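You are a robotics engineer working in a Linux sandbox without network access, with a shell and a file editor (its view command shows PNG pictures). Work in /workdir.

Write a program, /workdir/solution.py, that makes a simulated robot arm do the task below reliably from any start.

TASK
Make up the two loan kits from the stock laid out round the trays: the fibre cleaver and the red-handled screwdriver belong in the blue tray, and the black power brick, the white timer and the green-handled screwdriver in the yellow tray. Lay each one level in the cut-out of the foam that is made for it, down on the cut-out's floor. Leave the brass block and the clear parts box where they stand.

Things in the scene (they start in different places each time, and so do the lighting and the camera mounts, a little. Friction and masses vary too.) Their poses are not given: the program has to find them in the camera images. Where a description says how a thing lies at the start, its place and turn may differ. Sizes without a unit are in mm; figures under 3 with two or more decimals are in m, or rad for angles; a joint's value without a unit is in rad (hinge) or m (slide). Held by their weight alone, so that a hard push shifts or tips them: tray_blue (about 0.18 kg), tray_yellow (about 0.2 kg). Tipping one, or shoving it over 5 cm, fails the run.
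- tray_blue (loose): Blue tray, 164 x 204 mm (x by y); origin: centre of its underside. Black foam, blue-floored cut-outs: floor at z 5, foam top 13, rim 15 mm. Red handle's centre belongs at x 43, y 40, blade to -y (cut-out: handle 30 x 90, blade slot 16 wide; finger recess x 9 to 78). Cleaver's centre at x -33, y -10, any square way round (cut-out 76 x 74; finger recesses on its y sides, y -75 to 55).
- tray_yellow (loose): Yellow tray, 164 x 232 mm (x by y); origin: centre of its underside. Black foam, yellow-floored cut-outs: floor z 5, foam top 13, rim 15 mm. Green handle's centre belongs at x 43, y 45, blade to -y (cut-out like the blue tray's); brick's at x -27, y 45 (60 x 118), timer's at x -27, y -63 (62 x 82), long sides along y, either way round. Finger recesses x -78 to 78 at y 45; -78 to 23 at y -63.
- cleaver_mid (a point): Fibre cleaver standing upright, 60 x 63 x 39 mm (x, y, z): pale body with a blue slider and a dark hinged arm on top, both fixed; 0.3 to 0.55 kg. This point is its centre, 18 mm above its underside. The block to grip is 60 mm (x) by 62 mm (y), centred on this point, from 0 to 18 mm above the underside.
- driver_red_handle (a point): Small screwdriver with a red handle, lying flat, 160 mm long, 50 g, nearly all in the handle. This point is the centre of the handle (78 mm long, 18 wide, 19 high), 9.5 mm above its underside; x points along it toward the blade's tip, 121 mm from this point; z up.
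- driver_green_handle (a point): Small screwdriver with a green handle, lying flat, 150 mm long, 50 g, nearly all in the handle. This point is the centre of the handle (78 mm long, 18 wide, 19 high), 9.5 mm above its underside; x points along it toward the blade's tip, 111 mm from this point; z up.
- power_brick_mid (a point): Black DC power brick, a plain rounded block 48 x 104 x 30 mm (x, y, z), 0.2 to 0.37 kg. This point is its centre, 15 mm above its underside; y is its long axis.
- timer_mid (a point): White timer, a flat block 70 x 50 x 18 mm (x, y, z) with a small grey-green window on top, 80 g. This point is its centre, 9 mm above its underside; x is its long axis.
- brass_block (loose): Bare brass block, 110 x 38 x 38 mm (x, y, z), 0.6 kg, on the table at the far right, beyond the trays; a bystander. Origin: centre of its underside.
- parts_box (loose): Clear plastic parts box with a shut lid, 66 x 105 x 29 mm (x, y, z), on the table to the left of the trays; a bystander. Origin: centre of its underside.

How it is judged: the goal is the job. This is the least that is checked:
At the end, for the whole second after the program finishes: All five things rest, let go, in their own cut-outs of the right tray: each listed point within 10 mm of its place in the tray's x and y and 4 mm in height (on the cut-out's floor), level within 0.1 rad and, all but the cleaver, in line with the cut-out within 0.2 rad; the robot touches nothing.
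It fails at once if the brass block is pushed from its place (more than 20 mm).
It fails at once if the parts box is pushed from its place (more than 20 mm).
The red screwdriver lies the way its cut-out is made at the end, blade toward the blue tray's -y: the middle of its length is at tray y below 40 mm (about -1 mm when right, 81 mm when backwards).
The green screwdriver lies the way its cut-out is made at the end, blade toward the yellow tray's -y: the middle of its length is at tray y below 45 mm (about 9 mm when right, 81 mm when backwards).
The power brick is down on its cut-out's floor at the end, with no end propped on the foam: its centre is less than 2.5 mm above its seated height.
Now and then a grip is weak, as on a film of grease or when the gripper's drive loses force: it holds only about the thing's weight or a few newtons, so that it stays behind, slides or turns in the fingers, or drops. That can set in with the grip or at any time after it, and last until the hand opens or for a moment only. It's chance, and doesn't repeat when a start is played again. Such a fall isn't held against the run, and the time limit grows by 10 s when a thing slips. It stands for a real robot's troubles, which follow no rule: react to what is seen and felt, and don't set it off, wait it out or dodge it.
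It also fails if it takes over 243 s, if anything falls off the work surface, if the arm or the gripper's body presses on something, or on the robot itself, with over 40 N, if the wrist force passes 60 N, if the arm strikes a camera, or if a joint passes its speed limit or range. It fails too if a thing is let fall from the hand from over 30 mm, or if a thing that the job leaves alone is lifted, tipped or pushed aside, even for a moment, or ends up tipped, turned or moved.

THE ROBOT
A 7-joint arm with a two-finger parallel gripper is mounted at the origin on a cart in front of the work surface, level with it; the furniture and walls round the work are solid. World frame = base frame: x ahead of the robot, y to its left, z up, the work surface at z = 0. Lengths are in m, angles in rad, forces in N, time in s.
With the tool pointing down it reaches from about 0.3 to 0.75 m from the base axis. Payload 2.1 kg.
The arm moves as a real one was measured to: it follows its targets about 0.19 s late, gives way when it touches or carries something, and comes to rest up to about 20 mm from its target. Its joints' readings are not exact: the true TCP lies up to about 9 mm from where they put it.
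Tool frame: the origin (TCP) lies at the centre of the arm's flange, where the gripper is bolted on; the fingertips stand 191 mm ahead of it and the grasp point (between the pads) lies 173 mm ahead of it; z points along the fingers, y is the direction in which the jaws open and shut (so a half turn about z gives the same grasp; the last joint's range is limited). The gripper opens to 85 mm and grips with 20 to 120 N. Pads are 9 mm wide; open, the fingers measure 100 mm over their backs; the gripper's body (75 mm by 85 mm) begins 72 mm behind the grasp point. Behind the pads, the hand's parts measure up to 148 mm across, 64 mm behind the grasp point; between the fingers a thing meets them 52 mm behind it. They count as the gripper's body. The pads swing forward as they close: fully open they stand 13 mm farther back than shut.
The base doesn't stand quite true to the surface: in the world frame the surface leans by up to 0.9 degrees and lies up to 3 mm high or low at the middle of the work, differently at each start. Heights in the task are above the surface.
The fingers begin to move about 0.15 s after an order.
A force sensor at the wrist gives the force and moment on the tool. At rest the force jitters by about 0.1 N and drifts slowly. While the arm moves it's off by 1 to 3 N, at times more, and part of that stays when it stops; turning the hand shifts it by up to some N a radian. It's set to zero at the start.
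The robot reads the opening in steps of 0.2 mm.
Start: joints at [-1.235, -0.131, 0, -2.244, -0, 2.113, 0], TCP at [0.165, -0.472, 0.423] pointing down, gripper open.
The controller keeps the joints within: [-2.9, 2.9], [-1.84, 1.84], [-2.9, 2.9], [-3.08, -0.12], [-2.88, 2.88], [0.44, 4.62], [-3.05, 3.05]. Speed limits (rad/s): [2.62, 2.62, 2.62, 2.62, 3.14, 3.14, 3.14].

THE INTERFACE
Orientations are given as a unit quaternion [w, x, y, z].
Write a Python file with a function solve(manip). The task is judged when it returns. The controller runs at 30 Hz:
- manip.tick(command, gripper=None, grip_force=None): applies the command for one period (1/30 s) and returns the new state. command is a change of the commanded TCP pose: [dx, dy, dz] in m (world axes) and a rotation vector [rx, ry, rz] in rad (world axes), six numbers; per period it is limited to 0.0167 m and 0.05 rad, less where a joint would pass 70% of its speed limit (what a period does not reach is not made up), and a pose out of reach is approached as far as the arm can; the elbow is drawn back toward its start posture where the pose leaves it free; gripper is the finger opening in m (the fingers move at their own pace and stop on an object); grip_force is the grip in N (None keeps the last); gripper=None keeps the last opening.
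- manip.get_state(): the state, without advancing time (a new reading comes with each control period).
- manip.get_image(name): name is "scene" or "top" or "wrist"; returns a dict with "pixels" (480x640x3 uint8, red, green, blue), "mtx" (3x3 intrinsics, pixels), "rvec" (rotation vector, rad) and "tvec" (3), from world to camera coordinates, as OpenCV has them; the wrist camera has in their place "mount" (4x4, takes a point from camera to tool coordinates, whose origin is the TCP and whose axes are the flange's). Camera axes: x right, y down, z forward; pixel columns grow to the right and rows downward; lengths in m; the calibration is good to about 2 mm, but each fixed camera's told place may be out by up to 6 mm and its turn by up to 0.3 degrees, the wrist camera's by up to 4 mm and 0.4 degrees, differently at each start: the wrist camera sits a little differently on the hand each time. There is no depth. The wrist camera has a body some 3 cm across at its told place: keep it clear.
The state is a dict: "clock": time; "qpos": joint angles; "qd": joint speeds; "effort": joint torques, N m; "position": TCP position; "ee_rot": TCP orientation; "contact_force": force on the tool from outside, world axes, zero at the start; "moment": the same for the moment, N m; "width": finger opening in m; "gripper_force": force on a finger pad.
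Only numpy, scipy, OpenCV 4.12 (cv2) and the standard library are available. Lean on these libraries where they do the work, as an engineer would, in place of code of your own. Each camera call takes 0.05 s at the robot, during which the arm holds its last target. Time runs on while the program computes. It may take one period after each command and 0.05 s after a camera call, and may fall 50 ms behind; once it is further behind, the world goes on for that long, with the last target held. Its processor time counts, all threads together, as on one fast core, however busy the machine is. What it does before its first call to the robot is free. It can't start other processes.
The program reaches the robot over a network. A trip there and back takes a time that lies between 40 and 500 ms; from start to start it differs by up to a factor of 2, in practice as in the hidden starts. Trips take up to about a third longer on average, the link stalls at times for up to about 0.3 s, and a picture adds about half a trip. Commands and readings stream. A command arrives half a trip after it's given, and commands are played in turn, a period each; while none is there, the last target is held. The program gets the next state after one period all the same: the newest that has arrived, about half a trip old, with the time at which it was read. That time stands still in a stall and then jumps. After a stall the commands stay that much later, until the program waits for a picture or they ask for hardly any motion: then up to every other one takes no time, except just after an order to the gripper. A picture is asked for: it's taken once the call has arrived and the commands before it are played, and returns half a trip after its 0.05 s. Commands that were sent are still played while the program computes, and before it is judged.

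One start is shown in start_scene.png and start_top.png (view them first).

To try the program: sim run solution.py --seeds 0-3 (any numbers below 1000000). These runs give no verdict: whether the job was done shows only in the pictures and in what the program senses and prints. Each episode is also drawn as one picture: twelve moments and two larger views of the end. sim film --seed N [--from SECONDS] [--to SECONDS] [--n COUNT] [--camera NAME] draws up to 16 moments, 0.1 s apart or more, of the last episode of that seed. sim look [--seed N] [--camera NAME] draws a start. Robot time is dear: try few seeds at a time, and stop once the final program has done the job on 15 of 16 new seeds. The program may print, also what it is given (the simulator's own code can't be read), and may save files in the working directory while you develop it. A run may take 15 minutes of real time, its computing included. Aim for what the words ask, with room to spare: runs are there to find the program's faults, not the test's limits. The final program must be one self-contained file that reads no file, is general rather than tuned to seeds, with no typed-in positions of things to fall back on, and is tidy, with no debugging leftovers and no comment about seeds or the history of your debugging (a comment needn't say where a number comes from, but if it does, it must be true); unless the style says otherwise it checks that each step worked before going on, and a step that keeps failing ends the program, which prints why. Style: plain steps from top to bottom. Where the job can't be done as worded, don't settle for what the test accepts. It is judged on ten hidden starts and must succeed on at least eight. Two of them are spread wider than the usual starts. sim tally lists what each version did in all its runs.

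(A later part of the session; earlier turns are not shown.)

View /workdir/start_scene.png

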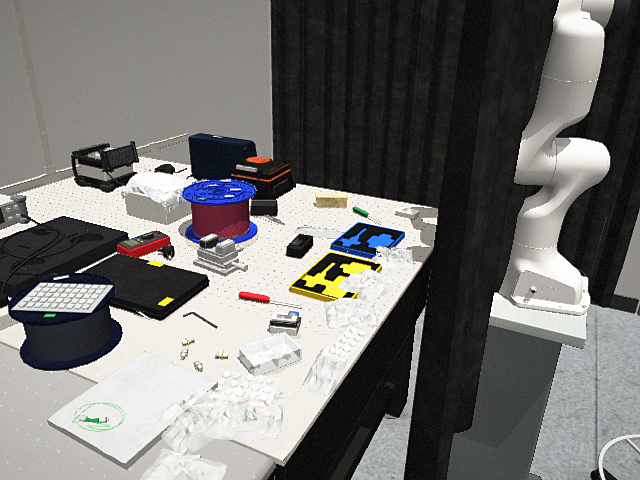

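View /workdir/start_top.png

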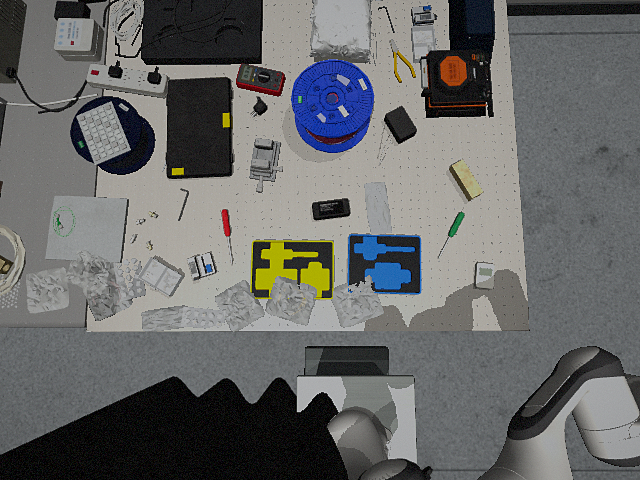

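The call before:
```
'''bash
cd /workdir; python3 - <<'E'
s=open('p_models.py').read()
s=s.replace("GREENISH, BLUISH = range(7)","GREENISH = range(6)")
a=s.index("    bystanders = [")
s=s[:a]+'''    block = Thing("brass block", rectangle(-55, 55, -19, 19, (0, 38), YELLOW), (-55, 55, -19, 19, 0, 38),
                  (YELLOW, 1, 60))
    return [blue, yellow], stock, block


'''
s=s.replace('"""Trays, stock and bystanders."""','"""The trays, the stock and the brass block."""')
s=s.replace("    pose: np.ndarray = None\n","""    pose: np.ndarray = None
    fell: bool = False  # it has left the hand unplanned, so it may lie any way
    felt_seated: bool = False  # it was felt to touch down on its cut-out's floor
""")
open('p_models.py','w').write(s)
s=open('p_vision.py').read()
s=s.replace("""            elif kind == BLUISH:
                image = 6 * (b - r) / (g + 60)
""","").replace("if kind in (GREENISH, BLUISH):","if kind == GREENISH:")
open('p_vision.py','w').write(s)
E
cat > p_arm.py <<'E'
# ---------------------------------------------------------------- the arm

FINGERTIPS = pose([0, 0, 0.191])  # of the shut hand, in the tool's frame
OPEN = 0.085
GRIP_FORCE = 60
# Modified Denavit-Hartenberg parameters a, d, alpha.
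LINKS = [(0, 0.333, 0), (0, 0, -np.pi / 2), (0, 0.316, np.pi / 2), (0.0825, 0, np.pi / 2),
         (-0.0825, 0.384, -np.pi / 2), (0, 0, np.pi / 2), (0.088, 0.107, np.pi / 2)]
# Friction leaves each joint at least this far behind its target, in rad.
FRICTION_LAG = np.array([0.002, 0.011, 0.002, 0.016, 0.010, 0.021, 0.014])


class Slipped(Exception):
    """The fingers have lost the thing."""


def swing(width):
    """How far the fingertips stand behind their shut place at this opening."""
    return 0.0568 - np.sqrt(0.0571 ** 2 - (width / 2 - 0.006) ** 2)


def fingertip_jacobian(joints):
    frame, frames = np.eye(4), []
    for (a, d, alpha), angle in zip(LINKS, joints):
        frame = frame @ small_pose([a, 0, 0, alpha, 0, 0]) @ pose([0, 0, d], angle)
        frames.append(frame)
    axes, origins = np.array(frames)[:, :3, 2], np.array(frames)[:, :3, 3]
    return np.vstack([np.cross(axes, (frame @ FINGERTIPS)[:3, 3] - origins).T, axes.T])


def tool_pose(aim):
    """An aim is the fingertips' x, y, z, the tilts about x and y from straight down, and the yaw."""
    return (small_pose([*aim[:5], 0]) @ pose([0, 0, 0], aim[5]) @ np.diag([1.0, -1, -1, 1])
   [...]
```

```text
seed 0: ran (215.98 s, 4.67 s of it while the program computed)
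  peaks (forces smoothed over 0.04 s; joint_speed as a share of its limit): {'wrist_N': 23.65, 'joint_speed': 0.52}
  printed:
             50.9 SEAT red screwdriver True [-3.9 -3.1  0.4] [-0.3 72.7 12.7]
    50.9 red screwdriver: seated
    59.6 green screwdriver: the grip failed
             90.6 SEAT green screwdriver True [4.6 5.1 2.9] [ 13.2 -34.6   3.6]
    90.6 green screwdriver: seated
    102.9 power brick: the grip failed
            143.1 SEAT power brick False [5.6 7.7 6.2] [205.8 -23.3  17.1]
    149.3 power brick: the grip failed
            156.0 SEAT power brick True [ 3.3 -0.5  2.2] [-34.9 -22.1 -16.1]
    156.0 power brick: seated
    167.0 cleaver: the grip failed
    178.4 cleaver: the grip failed
    189.8 cleaver: the grip failed
    200.6 cleaver: the grip failed
    211.6 cleaver: the grip failed
    214.1 stopped: the cleaver is still not in its cut-out after 5 attempts
    data/run000_482.4
seed 0 drawn, picture: /workdir/pics/film_3_0.png
1 run
   1.3 grip 0.085 85.5 g 0 off [-0.   0.   0.   0.1 -0.  -0.2] F [ 0.  -0.  -0.1]
   4.8 move [ 438. -218.  120.] 0.00   left [  6.5 -10.3  11.6 -23.4  -0.7  15. ] F [-7.2 -3.1  0.1] w 85.0 g 0
   5.5   search yellow tray 0.74
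   5.5   fit v2 yellow tray sup 1.00 [ 400.3 -224.9    4.1] d [-0.7  0.7  4.1] [-8.1 -3.5  7.6]
   8.4 move [494.  96. 120.] 0.00   left [  2.2  -2.2  -0.2 -14.9  20.4   7.2] F [-7.2 -3.2  0.1] w 85.0 g 0
   9.1   search blue tray 0.48
   9.1   fit v3 blue tray sup 0.78 [457.4  91.7   6.2] d [-2.6 -0.1  6.2] [  0.8 -12.9 -12.2]
   9.1 plane [10.7  1.6  0.7]
  12.8 move [608.  414.   87.8] 0.07   left [ 0.7  3.8  7.3 14.8  8.3  3.3] F [-7.4 -3.5  0. ] w 85.0 g 0
  13.4   search red screwdriver 0.77
  13.4   fit v4 red screwdriver sup 0.97 [609.9 410.4  12.2] d [ 0.9 -1.   4.4] [0.  0.3 4.5]
  14.9 move [609.9 410.4  39.2] 0.09   left [ 3.4  7.3 20.9 23.2 -3.4 -3.6] F [-7.5 -3.8 -0.1] w 35.9 g 0
  16.0 move [609.9 410.4  16.9] 0.09 C left [ -7.1  -7.9 -13.7 -26.   17.9  12.3] F [-7.4 -3.6 -0.2] w 35.9 g 0
  17.2 move [609.9 410.4  15.4] 0.09 C left [  7.8   4.1   4.9  13.7 -21.5  -7.1] F [-5.9 -2.8  8.2] w 35.9 g 4
  18.5 move [609.9 410.4   9. ] 0.09 C left [-7.8 -0.6 -6.4 -6.9 25.3 -5.3] F [-7.5 -3.8 -0.2] w 35.9 g 0
  19.7 move [609.9 410.4  16.5] 0.09 C left [ -2.4  -5.9  -4.  -13.1   2.8   3.8] F [-7.2 -3.6 -0. ] w 35.9 g 0
  20.8 move [609.9 410.4  16.5] 0.09 C left [  5.7   2.4   5.6   4.3 -17.6   5.8] F [-7.  -3.3  1.1] w 35.9 g 1
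  21.7 grip 0.0 15.4 g 61 off [  6.1   0.6   4.    4.2 -15.1   2.8] F [-7.8 -2.8  1.2]
  23.2 move [609.9 410.4  74.1] 0.09   left [  8.8   5.2  11.9  14.3 -26.1   5. ] F [-7.5 -3.8 -0.4] w 15.4 g 61
  26.0 move [503.8 127.5  69. ] 1.48 C left [-3.5 -3.9 -2.5 -8.7 -2.3 -2.8] F [ -5.2 -11.8  -0.3] w 15.4 g 61
  26.8   fit v5 red screwdriver sup 0.65 [507.6 137.   70.5] d [ 0.8  0.1 -0.6] [ 0.3 -0.8 -4.4]
  26.8   fit v5 red screwdriver sup 0.62 [507.6 134.7  69.2] d [0.2 0.3 2.5] [  3.  -56.6 -47.9]
  26.8   fit v5 red screwdriver sup 0.70 [508.1 134.6  67.6] d [1.4 0.8 0.1] [ 17.4   2.7 -25.6]
  26.8   fit v5 red screwdriver sup 0.67 [507.9 136.7  69.2] d [1.  0.4 1.1] [  8.7 -34.4 -10. ]
  26.8   fit v5 red screwdriver sup 0.67 [507.8 138.2  70.5] d [0.9 0.2 1.6] [ 12.4 -85.4   4.3]
  26.8   fit v5 red screwdriver sup 0.64 [507.6 139.9  72. ] d [ 0.4 -0.1  1.9] [  1.  -90.6  22.2]
  26.8   fit v5 red screwdriver sup 0.56 [507.9 132.1  64.6] d [2.7 0.8 2.1] [ -4.7  21.5 -34.1]
  26.8   fit v5 red screwdriver sup 0.71 [508.5 135.5  65.8] d [0.8 1.1 3.4] [ 13.6  20.6 -24.5]
  26.8   fit v5 red screwdriver sup 0.73 [508.7 135.9  65.1] d [1.7 1.3 2. ] [  21.3 -119.8  -23. ]
  26.8   fit v5 red screwdriver sup 0.67 [508.3 137.7  67.3] d [0.9 0.7 3.4] [   5.  -155.6   -6.9]
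  26.8   fit v5 red screwdriver sup 0.51 [508.  140.8  68.7] d [-1.1  0.2  3.2] [ -2.2 -86.5  23.4]
  26.8   fit v5 red screwdriver sup 0.53 [508.5 132.2  59.8] d [2.5 1.4 2.4] [  2.1 -17.9 -37.2]
  26.8   fit v5 red screwdriver sup 0.55 [508.7 134.8  63.3] d [1.8 1.3 5.7] [  7.8 -37.  -30.9]
  26.8   fit v5 red screwdriver sup 0.71 [509.2 136.8  63.2] d [0.6 1.7 5.1] [  21.5 -100.   -22.6]
  26.8   fit v5 red screwdriver sup 0.67 [509.8 138.   61. ] d [0.7 2.1 2. ] [  25.  -222.2  -19.5]
  26.8   fit v5 red screwdriver sup 0.30 [510.2 145.   54.9] d [-2.7  1.9 -6.6] [ -2.  -19.1 -15. ]
  26.8   fit v5 blue tray sup 0.73 [457.9  93.4   6.3] d [0.4 1.8 0.1] [ 4.4  0.2 -0.6]
  28.7 move [503.8 123.8  32.9] 1.48   left [  8.3   1.3   6.9  -1.3 -19.6  -3.7] F [ -5.3 -11.8  -0.1] w 15.4 g 61
  30.1 move [503.8 123.8  24.5] 1.48 C left [-15.2  -4.2 -14.3  -9.5  32.9  -6.2] F [ -5.2 -11.8  -0.8] w 15.4 g 61
  31.4 move [503.8 123.8  23. ] 1.48 C left [ 11.5   3.5   9.8   7.8 -24.   -7.1] F [ -4.7 -11.7   0.9] w 15.4 g 61
  32.8 move [503.8 123.8  11.6] 1.48 C left [-10.5  -1.8 -11.5  -5.3  25.7   0.8] F [ -5.2 -12.1  -0.6] w 15.4 g 61
  33.9 move [503.8 123.8   7.9] 1.48 C left [ -8.5  -1.5 -12.6  -4.9  20.4   2.6] F [ -4.  -12.4  15.1] w 15.4 g 63
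  33.9 PRESS above 7.6
  35.6 move [503.8 123.8  69.9] 1.48   left [ 10.1   2.2   9.4   8.6 -30.    8.4] F [ -5.2 -12.1  -0.4] w 15.4 g 61
  36.8 move [504.4 129.9  69.9] 1.48 C left [-20.4  -6.7 -14.4 -13.4  48.2  -2.4] F [ -5.2 -12.   -0.8] w 15.4 g 61
  37.4   fit v6 red screwdriver sup 0.65 [524.6 141.3  86.2] d [ 0.8 -0.5  2.7] [ 0.3 -4.   2. ]
  37.4   fit v6 red screwdriver sup 0.73 [525.3 137.3  81.7] d [1.6 0.3 1.7] [-12.9  66.1 -28.3]
  37.4   fit v6 red screwdriver sup 0.70 [525.7 139.   82. ] d [1.4 0.5 1.9] [ 13.3  -9.  -20.7]
  37.4   fit v6 red screwdriver sup 0.64 [526.  140.4  81. ] d [1.6 0.7 0.4] [   3.3 -111.1  -16.6]
  37.4   fit v6 red screwdriver sup 0.67 [524.7 141.6  86.5] d [ 1.3 -0.5  5.3] [   8.1 -132.8    5.3]
  37.4   fit v6 red screwdriver sup 0.56 [524.8 144.6  86.3] d [-0.5 -0.6  3.7] [ -2.3 -85.5  30. ]
  37.4   fit v6 red screwdriver sup 0.65 [526.  137.5  79.2] d [2.  0.8 4.2] [ -8.9  50.1 -31.8]
  37.4   fit v6 red screwdriver sup 0.67 [526.4 140.1  79.9] d [0.7 1.  4.8] [ 15.6  12.8 -20.4]
  37.4   fit v6 red screwdriver sup 0.65 [526.7 140.6  79. ] d [1.3 1.2 3.3] [  23.1 -128.1  -18.2]
  37.4   fit v6 red screwdriver sup 0.65 [526.  142.3  81.3] d [0.5 0.5 4.9] [   7.3 -169.5   -3. ]
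  37.4   fit v6 red screwdriver sup 0.50 [525.8 145.7  82.4] d [-1.9  0.   4.3] [ -4.2 -83.6  28.2]
  37.4   fit v6 red screwdriver sup 0.60 [526.8 136.7  76.2] d [3.2 1.5 5.9] [ -2.5  -4.9 -40.5]
  37.4   fit v6 red screwdriver sup 0.57 [527.  139.9  76.5] d [1.  1.4 6.4] [  1.9 -36.8 -27.4]
  37.4   fit v6 red screwdriver sup 0.65 [527.3 141.7  76.8] d [0.  1.6 6.1] [  17.5 -103.1  -17.6]
  37.4   fit v6 red screwdriver sup 0.58 [528.  143.   74.5] d [0.1 2.1 2.9] [  21.5 -226.1  -14.7]
  37.4   fit v6 red screwdriver sup 0.52 [526.6 146.7  78.7] d [-3.3  0.6  5.1] [ -7.3 -84.8  26.4]
  37.4   fit v6 blue tray sup 0.63 [459.1  91.4   6.7] d [ 1.4 -1.9  0.4] [-1.3 -1.2  3.9]
  37.4   search blue tray 0.44
  37.4   fit v6 blue tray sup 0.66 [459.   91.5   6.6] d [-0.3 -0.4  0.9] [ 0.1 -1.7 -6.9]
  39.3 move [505.5 122.7  30.6] 1.48   left [ 4.6 -1.1  8.   2.8 -4.  10.3] F [ -5.4 -11.4  -0.3] w 15.4 g 61
  40.4 move [505.5 122.7  21.1] 1.48 C left [-16.7  -5.5 -14.1  -8.7  35.7   0.9] F [ -5.2 -11.9  -0.7] w 15.4 g 61
  41.4 move [505.5 122.7  19.6] 1.48 C left [ 10.5   2.8   6.6   5.8 -20.3  -0.5] F [ -4.7 -11.5   4.9] w 15.4 g 62
  42.8 move [505.5 122.7  11.5] 1.48 C left [ -9.3  -2.3 -10.2  -5.6  19.3   1.7] F [ -5.4 -12.    0.1] w 15.4 g 61
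  43.9 move [505.5 122.7   5.6] 1.48 C left [ -8.4  -2.1 -14.9  -5.1  17.3  -0.8] F [ -3.6 -10.5  14.9] w 15.4 g 63
  43.9 PRESS above 9.9
  45.0 grip 0.036000000000000004 35.9 g 6 off [-0.2  0.6 -5.5 -0.9  1.5 -1.5] F [ -4.  -10.9  11.2]
  46.6 move [505.5 122.7  86.3] 1.48   left [  9.3   4.1   7.5   7.6 -24.8  -1.1] F [ -5.2 -11.9  -0.2] w 35.9 g 0
  48.0 move [514.4 131.  126.4] 1.48   left [-5.5  2.4 -3.7  0.3  6.3  0.1] F [ -4.9 -11.8  -0.3] w 85.0 g 0
  48.7   fit v7 blue tray sup 0.80 [458.1  88.6   6.4] d [-0.7 -2.9 -0.3] [2.5 3.6 1.1]
  48.7   search red screwdriver 0.85
  48.7   fit v7 red screwdriver sup 0.94 [502.6 128.3  12.5] d [-0.5  1.7 -2.7] [139.   82.5 -18. ]
  50.2 move [502.6 128.3  86.3] 1.48   left [  9.8   6.   16.8  10.  -34.1  -2.8] F [ -5.  -11.8   0.3] w 85.0 g 0
  50.9   fit v8 blue tray sup 0.81 [457.5  90.3   6.2] d [-0.8  1.6 -0.1] [2.1 0.6 2.5]
  50.9   search red screwdriver 0.85
  50.9   fit v8 red screwdriver sup 0.87 [500.9 130.5  12.4] d [-2.3  1.1 -2.8] [-0.4 78.7 -3.3]
  50.9 SEAT red screwdriver True [-3.9 -3.1  0.4] [-0.3 72.7 12.7]
  50.9 >> red screwdriver: seated
  53.9 move [672.  -76.   87.7] 0.57   left [  5.    0.7   8.2 -14.5 -10.3  -3. ] F [-8.2 -7.1 -0. ] w 85.0 g 0
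  54.6   search green screwdriver 0.71
  54.6   fit v9 green screwdriver sup 0.97 [674.2 -80.6   6.4] d [-0.5  0.5 -1.4] [ 0.   0.5 -9.7]
  56.1 move [674.2 -80.6  33.4] 0.57   left [ 11.1  -0.9  21.2 -11.  -27.8  -8.9] F [-8.  -6.9  0.3] w 35.9 g 0
  57.2 move [674.2 -80.6  10.7] 0.57 C left [-11.1   3.7 -14.1   6.7  29.3  -3.4] F [-8.2 -6.6 -0. ] w 35.9 g 0
  58.3 move [674.2 -80.6   9.2] 0.57 C left [  4.6  -1.8   3.2  -0.7 -13.3   3.7] F [-6.2 -7.4  9.1] w 35.9 g 5
  59.6 move [674.2 -80.6  10.6] 0.57 C left [-14.   -0.4  -8.7  -0.4  32.5   1.9] F [-7.9 -6.8 -0.3] w 35.9 g 0
  59.6 >> green screwdriver: the grip failed
  60.5 grip 0.036000000000000004 35.9 g 0 off [-14.   -0.3  -8.6  -0.1  32.4   0.7] F [-7.9 -6.6 -0.3]
  62.3 move [674.2 -80.6  87.8] 0.57   left [  2.2  -1.    3.4  -1.  -11.4  -7.7] F [-7.9 -6.8  0.2] w 35.9 g 0
  63.7 move [674.2 -80.6 127.8] 0.57   left [-10.4   0.2 -12.1   1.5  23.5  -8.5] F [-7.9 -6.9 -0.4] w 85.0 g 0
  64.4   search green screwdriver 0.69
  64.4   fit v10 green screwdriver sup 0.97 [677.3 -82.9   0.8] d [-1.7  0.2 -7. ] [-0.3 80.   0.2]
  66.0 move [677.3 -82.9  87.8] 0.57   left [  4.3   1.   18.5  -0.1 -18.4  -3.1] F [-8.  -7.   0.3] w 85.0 g 0
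  66.6   search green screwdriver 0.70
  66.6   fit v11 green screwdriver sup 0.98 [677.5 -81.1   1.7] d [-2.8  1.3 -6.1] [ 2.2 81.5  2.8]
  68.1 move [677.5 -81.1  28.7] 0.56   left [  6.4   1.2  15.8   1.4 -17.3  -0.6] F [-8.1 -6.7  0.4] w 35.9 g 0
  69.2 move [677.5 -81.1  11.4] 0.56 C left [-13.9  -0.2 -14.5   4.1  31.4  -2.5] F [-8.  -6.7 -0.2] w 35.9 g 0
  70.3 move [677.5 -81.1   9.9] 0.56 C left [ 4.8 -0.5  3.7 -0.3 -8.   0.6] F [-6.9 -6.3  5.5] w 35.9 g 3
  71.4 move [677.5 -81.1   5.9] 0.56 C left [-2.9  0.8 -6.1  1.7  8.5  1.1] F [-8.1 -6.6 -0. ] w 35.9 g 0
  72.5 move [677.5 -81.1   5.9] 0.56 C left [-0.6  0.  -0.3  0.4  1.1  0.5] F [-8.1 -6.7  2.1] w 35.9 g 1
  73.4 grip 0.0 15.4 g 62 off [-2.5  2.8 -1.8  1.1  6.8  4. ] F [-8.4 -7.6  3.2]
  75.2 move [677.5 -81.1  74. ] 0.56   left [  8.3  -0.9   5.5  -7.3 -25.    2.1] F [-8.  -6.5 -0.4] w 15.4 g 61
  77.6 move [ 439.6 -175.5   71.8] 1.65 C left [-5.1 -2.9 -1.  -6.   0.1 -0.6] F [ -4.  -12.4  -0.1] w 15.4 g 61
  78.2   fit v12 green screwdriver sup 0.71 [ 445.3 -173.4   68.9] d [-0.3  0.6  2.1] [ -0.2 -10.4 -14.2]
  78.2   fit v12 green screwdriver sup 0.74 [ 445.6 -179.9   70. ] d [2.3 0.4 4.2] [ 16.8 -17.7 -45. ]
  78.2   fit v12 green screwdriver sup 0.69 [ 445.2 -177.8   71.5] d [2.3 0.1 6.8] [ 14.5 -71.6 -31.4]
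  78.2   fit v12 green screwdriver sup 0.81 [ 444.7 -175.4   73.6] d [ 1.4 -0.1  9.7] [  4.1 -86.2 -20.6]
  78.2   fit v12 green screwdriver sup 0.79 [ 444.9 -174.9   72.5] d [2.1 0.1 9.2] [   7.1 -218.1  -19.1]
  78.2   fit v12 green screwdriver sup 0.50 [ 446.  -169.5   60.1] d [ 1.8  1.5 -3.5] [ -15.5 -104.7    8.2]
  78.2   fit v12 green screwdriver sup 0.71 [ 445.8 -180.1   68.8] d [3.3 0.5 7.9] [ 17.5 -35.6 -46.8]
  78.2   fit v12 green screwdriver sup 0.64 [ 445.3 -177.9   69.7] d [ 2.4  0.3 10.1] [ 17.9 -85.7 -31.2]
  78.2   fit v12 green screwdriver sup 0.69 [ 445.3 -175.8   71.1] d [ 1.3  0.4 12.2] [  12.2 -124.9  -27.4]
  78.2   fit v12 green screwdriver sup 0.55 [ 445.5 -172.4   66.5] d [-0.7  0.9  7.7] [  -4.4 -117.8  -11.5]
  78.2   fit v12 green screwdriver sup 0.39 [ 445.5 -168.4   57.7] d [-0.6  1.1 -1.5] [-11.7  33.  -16.2]
  78.2   fit v12 green screwdriver sup 0.66 [ 446.2 -180.4   65.5] d [3.6 0.9 9.5] [ 18.9 -65.3 -49.2]
  78.2   fit v12 green screwdriver sup 0.44 [ 445.7 -175.7   58.8] d [-1.1  0.8  4.6] [  5.9 -63.  -17.5]
  78.2   fit v12 green screwdriver sup 0.44 [ 445.4 -172.5   55.3] d [-2.4  0.8  1.4] [ -1.5 -80.8   6.5]
  78.2   fit v12 green screwdriver sup 0.42 [ 447.1 -169.7   56.9] d [-3.   2.6  2.7] [  0.2 -31.7  -6.2]
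  78.2   fit v12 green screwdriver sup 0.39 [ 445.6 -168.2   56.6] d [-2.3  1.3  2. ] [ -8.9  38.  -15.6]
  78.2   fit v12 yellow tray sup 0.98 [ 402.4 -223.     4. ] d [ 2.3  1.7 -0.1] [6.1 0.2 0.8]
  80.1 move [ 441.6 -171.9   28.5] 1.67   left [-7.6  0.6 -7.4  8.7 14.6  3.3] F [ -4.1 -12.5  -0.5] w 15.4 g 61
  81.2 move [ 441.6 -171.9   27. ] 1.67 C left [ 10.2  -5.1   9.   -7.4 -24.5   0.3] F [ -4.1 -12.2   2.9] w 15.4 g 62
  82.6 move [ 441.6 -171.9   16.5] 1.67 C left [-10.4   4.   -9.1   8.1  24.7   0.6] F [ -4.2 -12.6  -0.5] w 15.4 g 61
  83.6 move [ 441.6 -171.9   15. ] 1.67 C left [ 5.6 -2.3  4.8 -5.2 -9.6  0.3] F [ -3.5 -12.6   6.3] w 15.4 g 62
  84.9 move [ 441.6 -171.9    3.5] 1.67 C left [-5.9  2.5 -6.8  3.7 12.5  0.9] F [ -4.8 -12.3   1.1] w 15.4 g 61
  85.9 move [ 441.6 -171.9   -2.5] 1.67   left [ -5.9   2.4 -12.8   3.7  12.5   0.6] F [ -5.9 -11.8   5. ] w 15.4 g 62
  85.9 PRESS above 1.8
  86.8 grip 0.036000000000000004 35.9 g 4 off [ -8.    3.6 -11.3   6.1  18.3   1.3] F [ -5.7 -11.5   5.2]
  88.7 move [ 441.6 -171.9   85.1] 1.67   left [  5.3  -2.    2.1  -8.4 -15.3   1.4] F [ -4.1 -12.4  -0.2] w 35.9 g 0
  89.9 move [ 447.7 -175.1   85.2] 1.67   left [ 1.5 -0.1 -0.4 -2.1 -5.2  0.9] F [ -4.1 -12.4  -0.2] w 35.9 g 0
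  90.6   fit v13 yellow tray sup 0.90 [ 398.9 -224.4    4. ] d [-3.6 -1.2 -0. ] [ 0.5 -2.  15.9]
  90.6   search green screwdriver 0.77
  90.6   fit v13 green screwdriver sup 1.00 [ 443.  -179.7   12.1] d [ 0.1 -0.2  2. ] [  7.6 -36.8   6.8]
  90.6 SEAT green screwdriver True [4.6 5.1 2.9] [ 13.2 -34.6   3.6]
  90.6 >> green screwdriver: seated
  94.9 move [538. 326.  87.] 1.47   left [ -0.7   6.6   2.5   7.2   6.7 -19. ] F [ -5.1 -11.6  -0.1] w 35.9 g 0
  95.8   search power brick 0.74
  95.8   fit v14 power brick sup 0.98 [537.3 323.5  10. ] d [ 1.  -0.6  3. ] [-6.6 -4.6  3.8]
  97.2 move [537.3 323.5  48. ] 1.50   left [  3.8   9.7  13.9  19.1  -7.1 -13.1] F [ -4.9 -12.    0.2] w 66.0 g 0
  98.4 move [537.3 323.5  32.5] 1.50 C left [-10.2  -9.2 -15.6 -30.1  19.7  16.4] F [ -5.  -11.9  -0.2] w 66.0 g 0
  99.6 move [537.3 323.5  31. ] 1.50 C left [ 11.5   5.7  12.8  12.3 -24.9  12. ] F [ -5.  -12.    0.3] w 66.0 g 0
 100.7 move [537.3 323.5  16.7] 1.50 C left [ -9.   -4.7 -15.2 -12.3  21.9 -17.9] F [ -5.6 -11.9  -0.2] w 66.0 g 0
 101.8 move [537.3 323.5  11.3] 1.50 C left [  5.7   6.6   7.2  14.8 -14.4 -11.9] F [ -5.6 -12.5   3.3] w 66.0 g 2
 102.9 move [537.3 323.5  11.3] 1.50 C left [-16.9 -11.8 -14.8 -25.3  39.    3.2] F [ -5.5 -12.   -0.3] w 66.0 g 0
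 102.9 >> power brick: the grip failed
 103.8 grip 0.066 66.0 g 0 off [-16.8 -11.9 -14.8 -26.   38.6   4.4] F [ -5.2 -12.1  -0.4]
 105.5 move [537.3 323.5  86.9] 1.50   left [ 0.3 -1.2 -0.8  2.1 -5.7  4.7] F [ -4.9 -12.1  -0.1] w 66.0 g 0
 106.9 move [537.3 323.5 126.9] 1.50   left [-11.4  -8.3 -16.1 -16.8  26.1   4.4] F [ -5.  -11.9  -0.3] w 85.0 g 0
 107.5   search power brick 0.81
 107.5   fit v15 power brick sup 1.00 [544.8 324.4  10.5] d [-0.8  1.3  3.5] [34.6 19.4 10.4]
 109.0 move [544.8 324.4  87. ] 1.50   left [ 0.2 -1.9  9.9  2.9 -5.   8.9] F [ -5.1 -12.    0.1] w 85.0 g 0
 109.7   search power brick 0.81
 109.7   fit v16 power brick sup 1.00 [543.3 325.3  10.7] d [-2.4  1.1  3.7] [44.6 20.3 11.2]
 111.1 move [543.3 325.3  48.7] 1.41   left [ 2.3  0.5  8.9  2.4 -9.6  4.9] F [ -5.6 -11.4   0.2] w 66.0 g 0
 112.7 move [543.3 325.3  12.1] 1.41 C left [ 0.8 -0.9 -3.7 -2.5 -0.7  5.3] F [ -5.4 -11.7  -0. ] w 66.0 g 0
 113.8 move [543.3 325.3  12.1] 1.41 C left [-4.8 -3.6 -6.3 -9.3 17.1  1.1] F [ -5.6 -11.5  -0. ] w 66.0 g 0
 114.7 grip 0.0 45.1 g 66 off [-5.6 -4.3 -7.2 -9.7 19.1 -0.2] F [ -5.3 -11.8  -1.3]
 116.1 move [543.3 325.3  56.4] 1.41   left [-0.5 -1.3 -1.6 -0.2  2.8  0. ] F [ -5.5 -11.5  -3. ] w 45.1 g 66
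 119.9 move [ 367.3 -177.2   60.3] 1.66 C left [ -3.4  -4.3  -2.4 -11.    4.8   2.3] F [ -4.1 -12.6  -3.2] w 45.1 g 66
 120.7   fit v17 power brick sup 0.90 [ 370.2 -176.4   54.8] d [1.1 1.1 0.5] [29.4 -3.3 -5.4]
 120.7   fit v17 yellow tray sup 0.83 [ 398.7 -222.2    3.8] d [ 0.   2.3 -0.2] [  0.7 -10.3   0.7]
 121.9 move [ 367.9 -176.    36.4] 1.67   left [  5.5  -9.5   1.9 -15.2 -16.8   3.8] F [ -4.1 -12.3  -3.4] w 45.1 g 66
 123.0 move [ 367.9 -176.    33. ] 1.67 C left [-12.4   8.6 -12.2  14.2  32.5   6.4] F [ -4.1 -12.2  -3.2] w 45.1 g 66
 124.2 move [ 367.9 -176.    31.5] 1.67 C left [  9.4  -7.7   8.6  -9.1 -23.1  -8.2] F [ -4.3 -12.9   4. ] w 45.1 g 67
 125.6 move [ 367.9 -176.    21.4] 1.67 C left [-9.8  5.8 -7.8  8.8 21.8  2.9] F [ -4.  -12.2  -3.3] w 45.1 g 66
 126.7 move [ 367.9 -176.    11.4] 1.67 C left [ -5.8   3.3 -13.1   6.3  18.3   1.4] F [ -6.5 -12.5  17.8] w 45.1 g 68
 126.7 PRESS above 8.1
 128.4 move [ 367.9 -176.    59.4] 1.67   left [  9.7  -7.4  10.9 -29.5 -22.1 -14.2] F [ -3.7 -12.4  -3.3] w 45.1 g 66
 129.6 move [ 367.9 -176.    59.4] 1.67 C left [-20.3  10.7 -13.4  24.1  44.1   0.7] F [ -3.9 -12.2  -3.4] w 45.1 g 66
 130.2   fit v18 power brick sup 0.93 [ 388.2 -190.4   64.3] d [ 0.4  0.  -0.4] [ 4.4 -4.3 -0.4]
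 130.2   fit v18 yellow tray sup 0.87 [ 396.2 -220.9    3.7] d [-2.4  1.5 -0. ] [-1.2 -3.1  3.8]
 131.5 move [ 365.2 -175.1   36.7] 1.68   left [ 3.9  0.   2.   8.2 -6.4  5.5] F [ -4.  -12.4  -2.9] w 45.1 g 66
 132.6 move [ 365.2 -175.1   33.1] 1.68 C left [-15.    8.3 -12.2  22.4  30.3   8.1] F [ -3.9 -12.4  -3.4] w 45.1 g 66
 133.7 move [ 365.2 -175.1   31.6] 1.68 C left [ 16.   -7.9  12.3 -14.1 -32.8  -2. ] F [ -3.7 -12.9   0.2] w 45.1 g 66
 135.0 move [ 365.2 -175.1   17.8] 1.68 C left [-14.    6.2 -12.9  12.1  30.5  -0.3] F [ -4.  -12.4  -3.2] w 45.1 g 66
 136.1 move [ 365.2 -175.1   11.7] 1.68 C left [ -8.1   3.  -13.1   8.   20.7  -1. ] F [ -5.1 -12.1  17.1] w 45.1 g 68
 136.1 PRESS above 8.1
 137.1 grip 0.066 66.0 g 0 off [  8.2  -5.3   4.1  -8.4 -16.7  -2. ] F [ -3.5 -12.6  -0.2]
 138.8 move [ 365.2 -175.1   84.3] 1.68   left [  7.1  -8.8   3.7 -26.8  -9.2 -15.8] F [ -3.9 -12.5  -0.4] w 66.0 g 0
 140.3 move [ 374.4 -183.1  124.4] 1.68   left [ -7.   -0.2  -4.2 -15.5  19.8 -13.5] F [ -3.9 -12.4  -0.5] w 85.0 g 0
 140.9   fit v19 yellow tray sup 0.78 [ 389.6 -221.8    4.3] d [-6.7 -0.3  0.7] [ 0.4  2.9 -2.4]
 140.9   search power brick 0.63
 140.9   fit v19 power brick sup 0.86 [ 365.8 -183.8   14. ] d [1.2 4.8 0.8] [185.5 -27.8  12.7]
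 142.4 move [ 365.8 -183.8   84.3] 1.68   left [  7.8  -8.1  10.2 -27.2 -15.5  -4.6] F [ -4.  -12.3  -0.1] w 85.0 g 0
 143.1   fit v20 yellow tray sup 0.74 [ 390.2 -219.6    3.8] d [ 0.8  2.1 -0.5] [ 1.  -1.4  2.1]
 143.1   search power brick 0.67
 143.1   fit v20 power brick sup 0.91 [ 366.9 -182.2   14.6] d [0.5 5.6 1.3] [212.1 -25.2  11. ]
 143.1 SEAT power brick False [5.6 7.7 6.2] [205.8 -23.3  17.1]
 144.3 move [ 366.9 -182.2   52.6] 1.68   left [ 10.8  -6.3   8.3 -23.7 -15.9   3.6] F [ -3.9 -12.3   0. ] w 66.0 g 0
 145.6 move [ 366.9 -182.2   42.9] 1.68 C left [-13.2   8.  -12.6  17.5  30.2 -16.1] F [ -3.8 -12.4  -0.1] w 66.0 g 0
 146.9 move [ 366.9 -182.2   41.4] 1.68 C left [ 13.1  -5.   11.3 -12.4 -30.6   7.6] F [ -4.  -12.4  -0.1] w 66.0 g 0
 148.2 move [ 366.9 -182.2   28.6] 1.68 C left [-12.6   6.5 -11.3  16.9  28.6   6.3] F [ -4.  -12.4  -0. ] w 66.0 g 0
 149.3 move [ 366.9 -182.2   16. ] 1.68 C left [ -4.3   2.9 -15.3   8.   10.    4.2] F [ -5.8 -13.9  22. ] w 66.0 g 11
 149.3 >> power brick: the grip failed
 150.2 grip 0.066 66.0 g 11 off [ -4.4   2.8 -15.3   8.   10.    4. ] F [ -5.8 -13.9  21.9]
 151.9 move [ 366.9 -182.2   84.3] 1.68   left [ 11.5  -6.    9.5 -12.9 -31.1   1.8] F [ -4.  -12.4  -0.2] w 66.0 g 0
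 153.3 move [ 366.9 -182.2  124.3] 1.68   left [-4.2  1.8 -1.6  2.4  0.6  1.9] F [ -4.  -12.6  -0.3] w 85.0 g 0
 154.0   fit v21 yellow tray sup 0.79 [ 389.7 -221.5    4.4] d [-0.6 -1.9  0.7] [-1.1  4.5 -1.8]
 154.0   search power brick 0.74
 154.0   fit v21 power brick sup 0.94 [ 357.5 -182.2   10.6] d [ 0.   0.5 -2.6] [60.1 29.2  9.4]
 155.3 move [ 357.5 -182.2   84.2] 1.68   left [ 10.9 -10.2  14.8 -14.7 -34.1  -3.8] F [ -3.9 -12.5  -0. ] w 85.0 g 0
 156.0   fit v22 yellow tray sup 0.75 [ 390.4 -219.2    3.6] d [ 0.9  2.2 -0.8] [ 2.4 -3.8  1.5]
 156.0   search power brick 0.71
 156.0   fit v22 power brick sup 0.86 [ 358.8 -180.4   10.4] d [-0.4 -0.2 -2.8] [-28.8 -22.8  37.1]
 156.0 SEAT power brick True [ 3.3 -0.5  2.2] [-34.9 -22.1 -16.1]
 156.0 >> power brick: seated
 158.9 move [678.  32.  88.] 0.15   left [  4.8  -0.3   8.    0.1  -6.  -18.8] F [-7.8 -4.   0.1] w 85.0 g 0
 159.6   search cleaver 0.75
 159.6   fit v23 cleaver sup 0.97 [678.8  27.8   9.4] d [-0.7  0.5  1.4] [-1.4  1.9 11.9]
 161.0 move [678.8  27.8  56.4] 0.16   left [  9.9   0.6  20.6   7.  -24.4  -2.8] F [-7.6 -4.1  0.3] w 80.0 g 0
 162.1 move [678.8  27.8  34.3] 0.16 C left [-10.8  -1.2 -13.2  -2.   31.2   2.4] F [-7.6 -4.1 -0. ] w 80.0 g 0
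 163.3 move [678.8  27.8  32.8] 0.16 C left [ 17.1  -0.2  23.1   0.5 -47.7   1.8] F [-7.7 -3.9  0.3] w 80.0 g 0
 164.5 move [678.8  27.8   8.2] 0.16 C left [-15.    1.2 -14.8  -0.5  47.6  -4.5] F [-7.6 -4.  -0.5] w 80.0 g 0
 165.8 move [678.8  27.8   7.9] 0.16 C left [ 10.1  -0.2  10.9   0.4 -29.2  -2.1] F [-5.9 -4.   4.4] w 80.0 g 2
 167.0 move [678.8  27.8   7.9] 0.16 C left [-23.5  -0.7 -21.   -2.5  56.2  -1.3] F [-7.5 -4.  -0.5] w 80.0 g 0
 167.0 >> cleaver: the grip failed
 167.8 grip 0.08 80.0 g 0 off [-23.5  -0.7 -21.   -2.4  56.2  -1.3] F [-7.6 -4.1 -0.4]
 169.9 move [678.8  27.8  88. ] 0.16   left [-3.5  0.3 -3.3  0.4  2.8 -0.7] F [-7.4 -4.1  0.3] w 80.0 g 0
 171.2 move [678.8  27.8 128. ] 0.16   left [-15.2  -0.3 -19.7  -2.   38.6   0.3] F [-7.3 -3.9 -0.4] w 85.0 g 0
 171.9   search cleaver 0.78
 171.9   fit v24 cleaver sup 0.95 [679.   25.9   8.9] d [-1.3 -0.3  0.9] [-12.5  13.9   7.8]
 173.5 move [679.   25.9  88. ] 0.16   left [-2.  -1.5 10.5 -0.6 -2.8  1. ] F [-7.6 -4.   0. ] w 85.0 g 0
 174.1   search cleaver 0.74
 174.1   fit v25 cleaver sup 0.96 [678.5  27.8   9.1] d [-0.4  0.6  1.1] [-3.7  6.8 11.7]
 175.3 move [678.5  27.8  56.1] 0.16   left [-0.6  0.4  5.8 -0.9 -1.9  0.8] F [-7.4 -4.1  0. ] w 80.0 g 0
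 177.3 move [678.5  27.8   7.6] 0.16 C left [ 0.6 -0.9 -3.  -1.4  0.7 -1. ] F [-7.5 -3.8 -0.2] w 80.0 g 0
 178.4 move [678.5  27.8   7.6] 0.16 C left [-12.   -0.7 -10.9  -2.   31.9  -0.2] F [-7.5 -3.8 -0.3] w 80.0 g 0
 178.4 >> cleaver: the grip failed
 179.3 grip 0.08 80.0 g 0 off [-12.   -0.7 -10.9  -2.   32.   -0.3] F [-7.6 -3.8 -0.4]
 180.9 move [678.5  27.8  88. ] 0.16   left [-2.4 -0.  -8.7 -0.2  8.9 -0.2] F [-7.6 -4.2 -0.2] w 80.0 g 0
 182.2 move [678.5  27.8 128. ] 0.16   left [-15.1  -0.4 -22.4  -1.2  39.8  -0.3] F [-7.6 -3.9 -0.4] w 85.0 g 0
 182.9   search cleaver 0.78
 182.9   fit v26 cleaver sup 0.96 [679.   25.8   9.1] d [-1.1 -0.4  1.1] [-10.4  13.7   9.5]
 184.5 move [679.   25.8  88. ] 0.16   left [-2.1 -0.5  7.6  1.3 -1.5  1.7] F [-7.6 -3.7 -0.1] w 85.0 g 0
 185.2   search cleaver 0.74
 185.2   fit v27 cleaver sup 0.96 [678.4  27.8   9.2] d [-0.5  0.5  1.2] [-3.7 11.2 11.2]
 186.5 move [678.4  27.8  56.2] 0.16   left [-0.5  0.5  3.   1.2 -1.  -0.4] F [-7.3 -4.1  0.1] w 80.0 g 0
 188.6 move [678.4  27.8   7.7] 0.16 C left [ 0.7  0.4 -2.8  0.8  1.1 -0.5] F [-7.5 -4.1  0.1] w 80.0 g 0
 189.8 move [678.4  27.8   7.7] 0.16 C left [-12.3  -0.1 -11.3  -0.5  32.5  -0.6] F [-7.6 -3.9 -0.2] w 80.0 g 0
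 189.8 >> cleaver: the grip failed
 190.7 grip 0.08 80.0 g 0 off [-12.3  -0.1 -11.3  -0.5  32.6  -0.4] F [-7.6 -3.9 -0.4]
 192.2 move [678.4  27.8  88. ] 0.16   left [-2.4  0.4 -9.1  0.7  8.9 -0.3] F [-7.5 -3.9 -0.5] w 80.0 g 0
 193.5 move [678.4  27.8 128. ] 0.16   left [-15.3  -0.4 -22.8  -1.1  40.    0.1] F [-7.8 -4.  -0.3] w 85.0 g 0
 194.1   search cleaver 0.78
 194.1   fit v28 cleaver sup 0.96 [679.1  25.8   8.9] d [-0.8 -0.3  0.9] [-11.6  12.4  10. ]
 195.7 move [679.1  25.8  88. ] 0.16   left [-2.  -2.   7.6  0.2 -1.8  0.3] F [-7.8 -3.8  0.2] w 85.0 g 0
 196.3   search cleaver 0.74
 196.3   fit v29 cleaver sup 0.96 [678.5  27.8   9.1] d [-0.5  0.6  1.2] [-3.7 10.4 11.9]
 197.5 move [678.5  27.8  56.1] 0.16   left [-0.8 -0.3  2.8  0.1 -0.7  0.5] F [-7.8 -3.9 -0.1] w 80.0 g 0
 199.5 move [678.5  27.8   7.7] 0.16 C left [ 0.7 -0.3 -2.9 -0.2  0.7  0.5] F [-7.6 -4.1  0. ] w 80.0 g 0
 200.6 move [678.5  27.8   7.7] 0.16 C left [-12.2  -0.8 -11.2  -1.5  32.3   0.5] F [-7.5 -4.  -0.1] w 80.0 g 0
 200.6 >> cleaver: the grip failed
 201.5 grip 0.08 80.0 g 0 off [-12.2  -0.8 -11.2  -1.5  32.3   0.4] F [-7.6 -4.  -0.2]
 203.0 move [678.5  27.8  88. ] 0.16   left [-2.3 -0.3 -9.2 -0.2  8.9  0.5] F [-7.6 -4.2 -0.3] w 80.0 g 0
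 204.3 move [678.5  27.8 128. ] 0.16   left [-15.2  -0.8 -22.8  -1.4  40.    0.5] F [-7.6 -4.2 -0.2] w 85.0 g 0
 204.8   search cleaver 0.78
 204.8   fit v30 cleaver sup 0.96 [679.1  25.9   9.3] d [-1.  -0.3  1.3] [-6.7 12.  10. ]
 206.6 move [679.1  25.9  88. ] 0.16   left [-2.1 -2.2  7.2  0.2 -1.5  0.5] F [-7.8 -4.   0.2] w 85.0 g 0
 207.2   search cleaver 0.75
 207.2   fit v31 cleaver sup 0.96 [678.4  27.7   9.2] d [-0.6  0.4  1.2] [-2.6 10.  10.8]
 208.5 move [678.4  27.7  56.2] 0.16   left [-0.7 -0.3  2.9 -0.4 -0.7  0.1] F [-7.5 -4.1  0.2] w 80.0 g 0
 210.4 move [678.4  27.7   7.7] 0.16 C left [ 0.7 -0.3 -3.  -0.6  0.7  0.2] F [-7.6 -4.   0.1] w 80.0 g 0
 211.6 move [678.4  27.7   7.7] 0.16 C left [-12.   -0.8 -11.2  -1.9  32.2   0.1] F [-7.7 -3.9 -0.3] w 80.0 g 0
 211.6 >> cleaver: the grip failed
 212.4 grip 0.08 80.0 g 0 off [-12.   -0.7 -11.1  -1.9  32.1   0.2] F [-7.7 -4.  -0.3]
 214.1 move [678.4  27.7  88. ] 0.16   left [-2.4 -0.3 -7.6 -0.7  8.5  0.2] F [-7.4 -4.1 -0.2] w 80.0 g 0
 214.1 >> stopped: the cleaver is still not in its cut-out after 5 attempts
```

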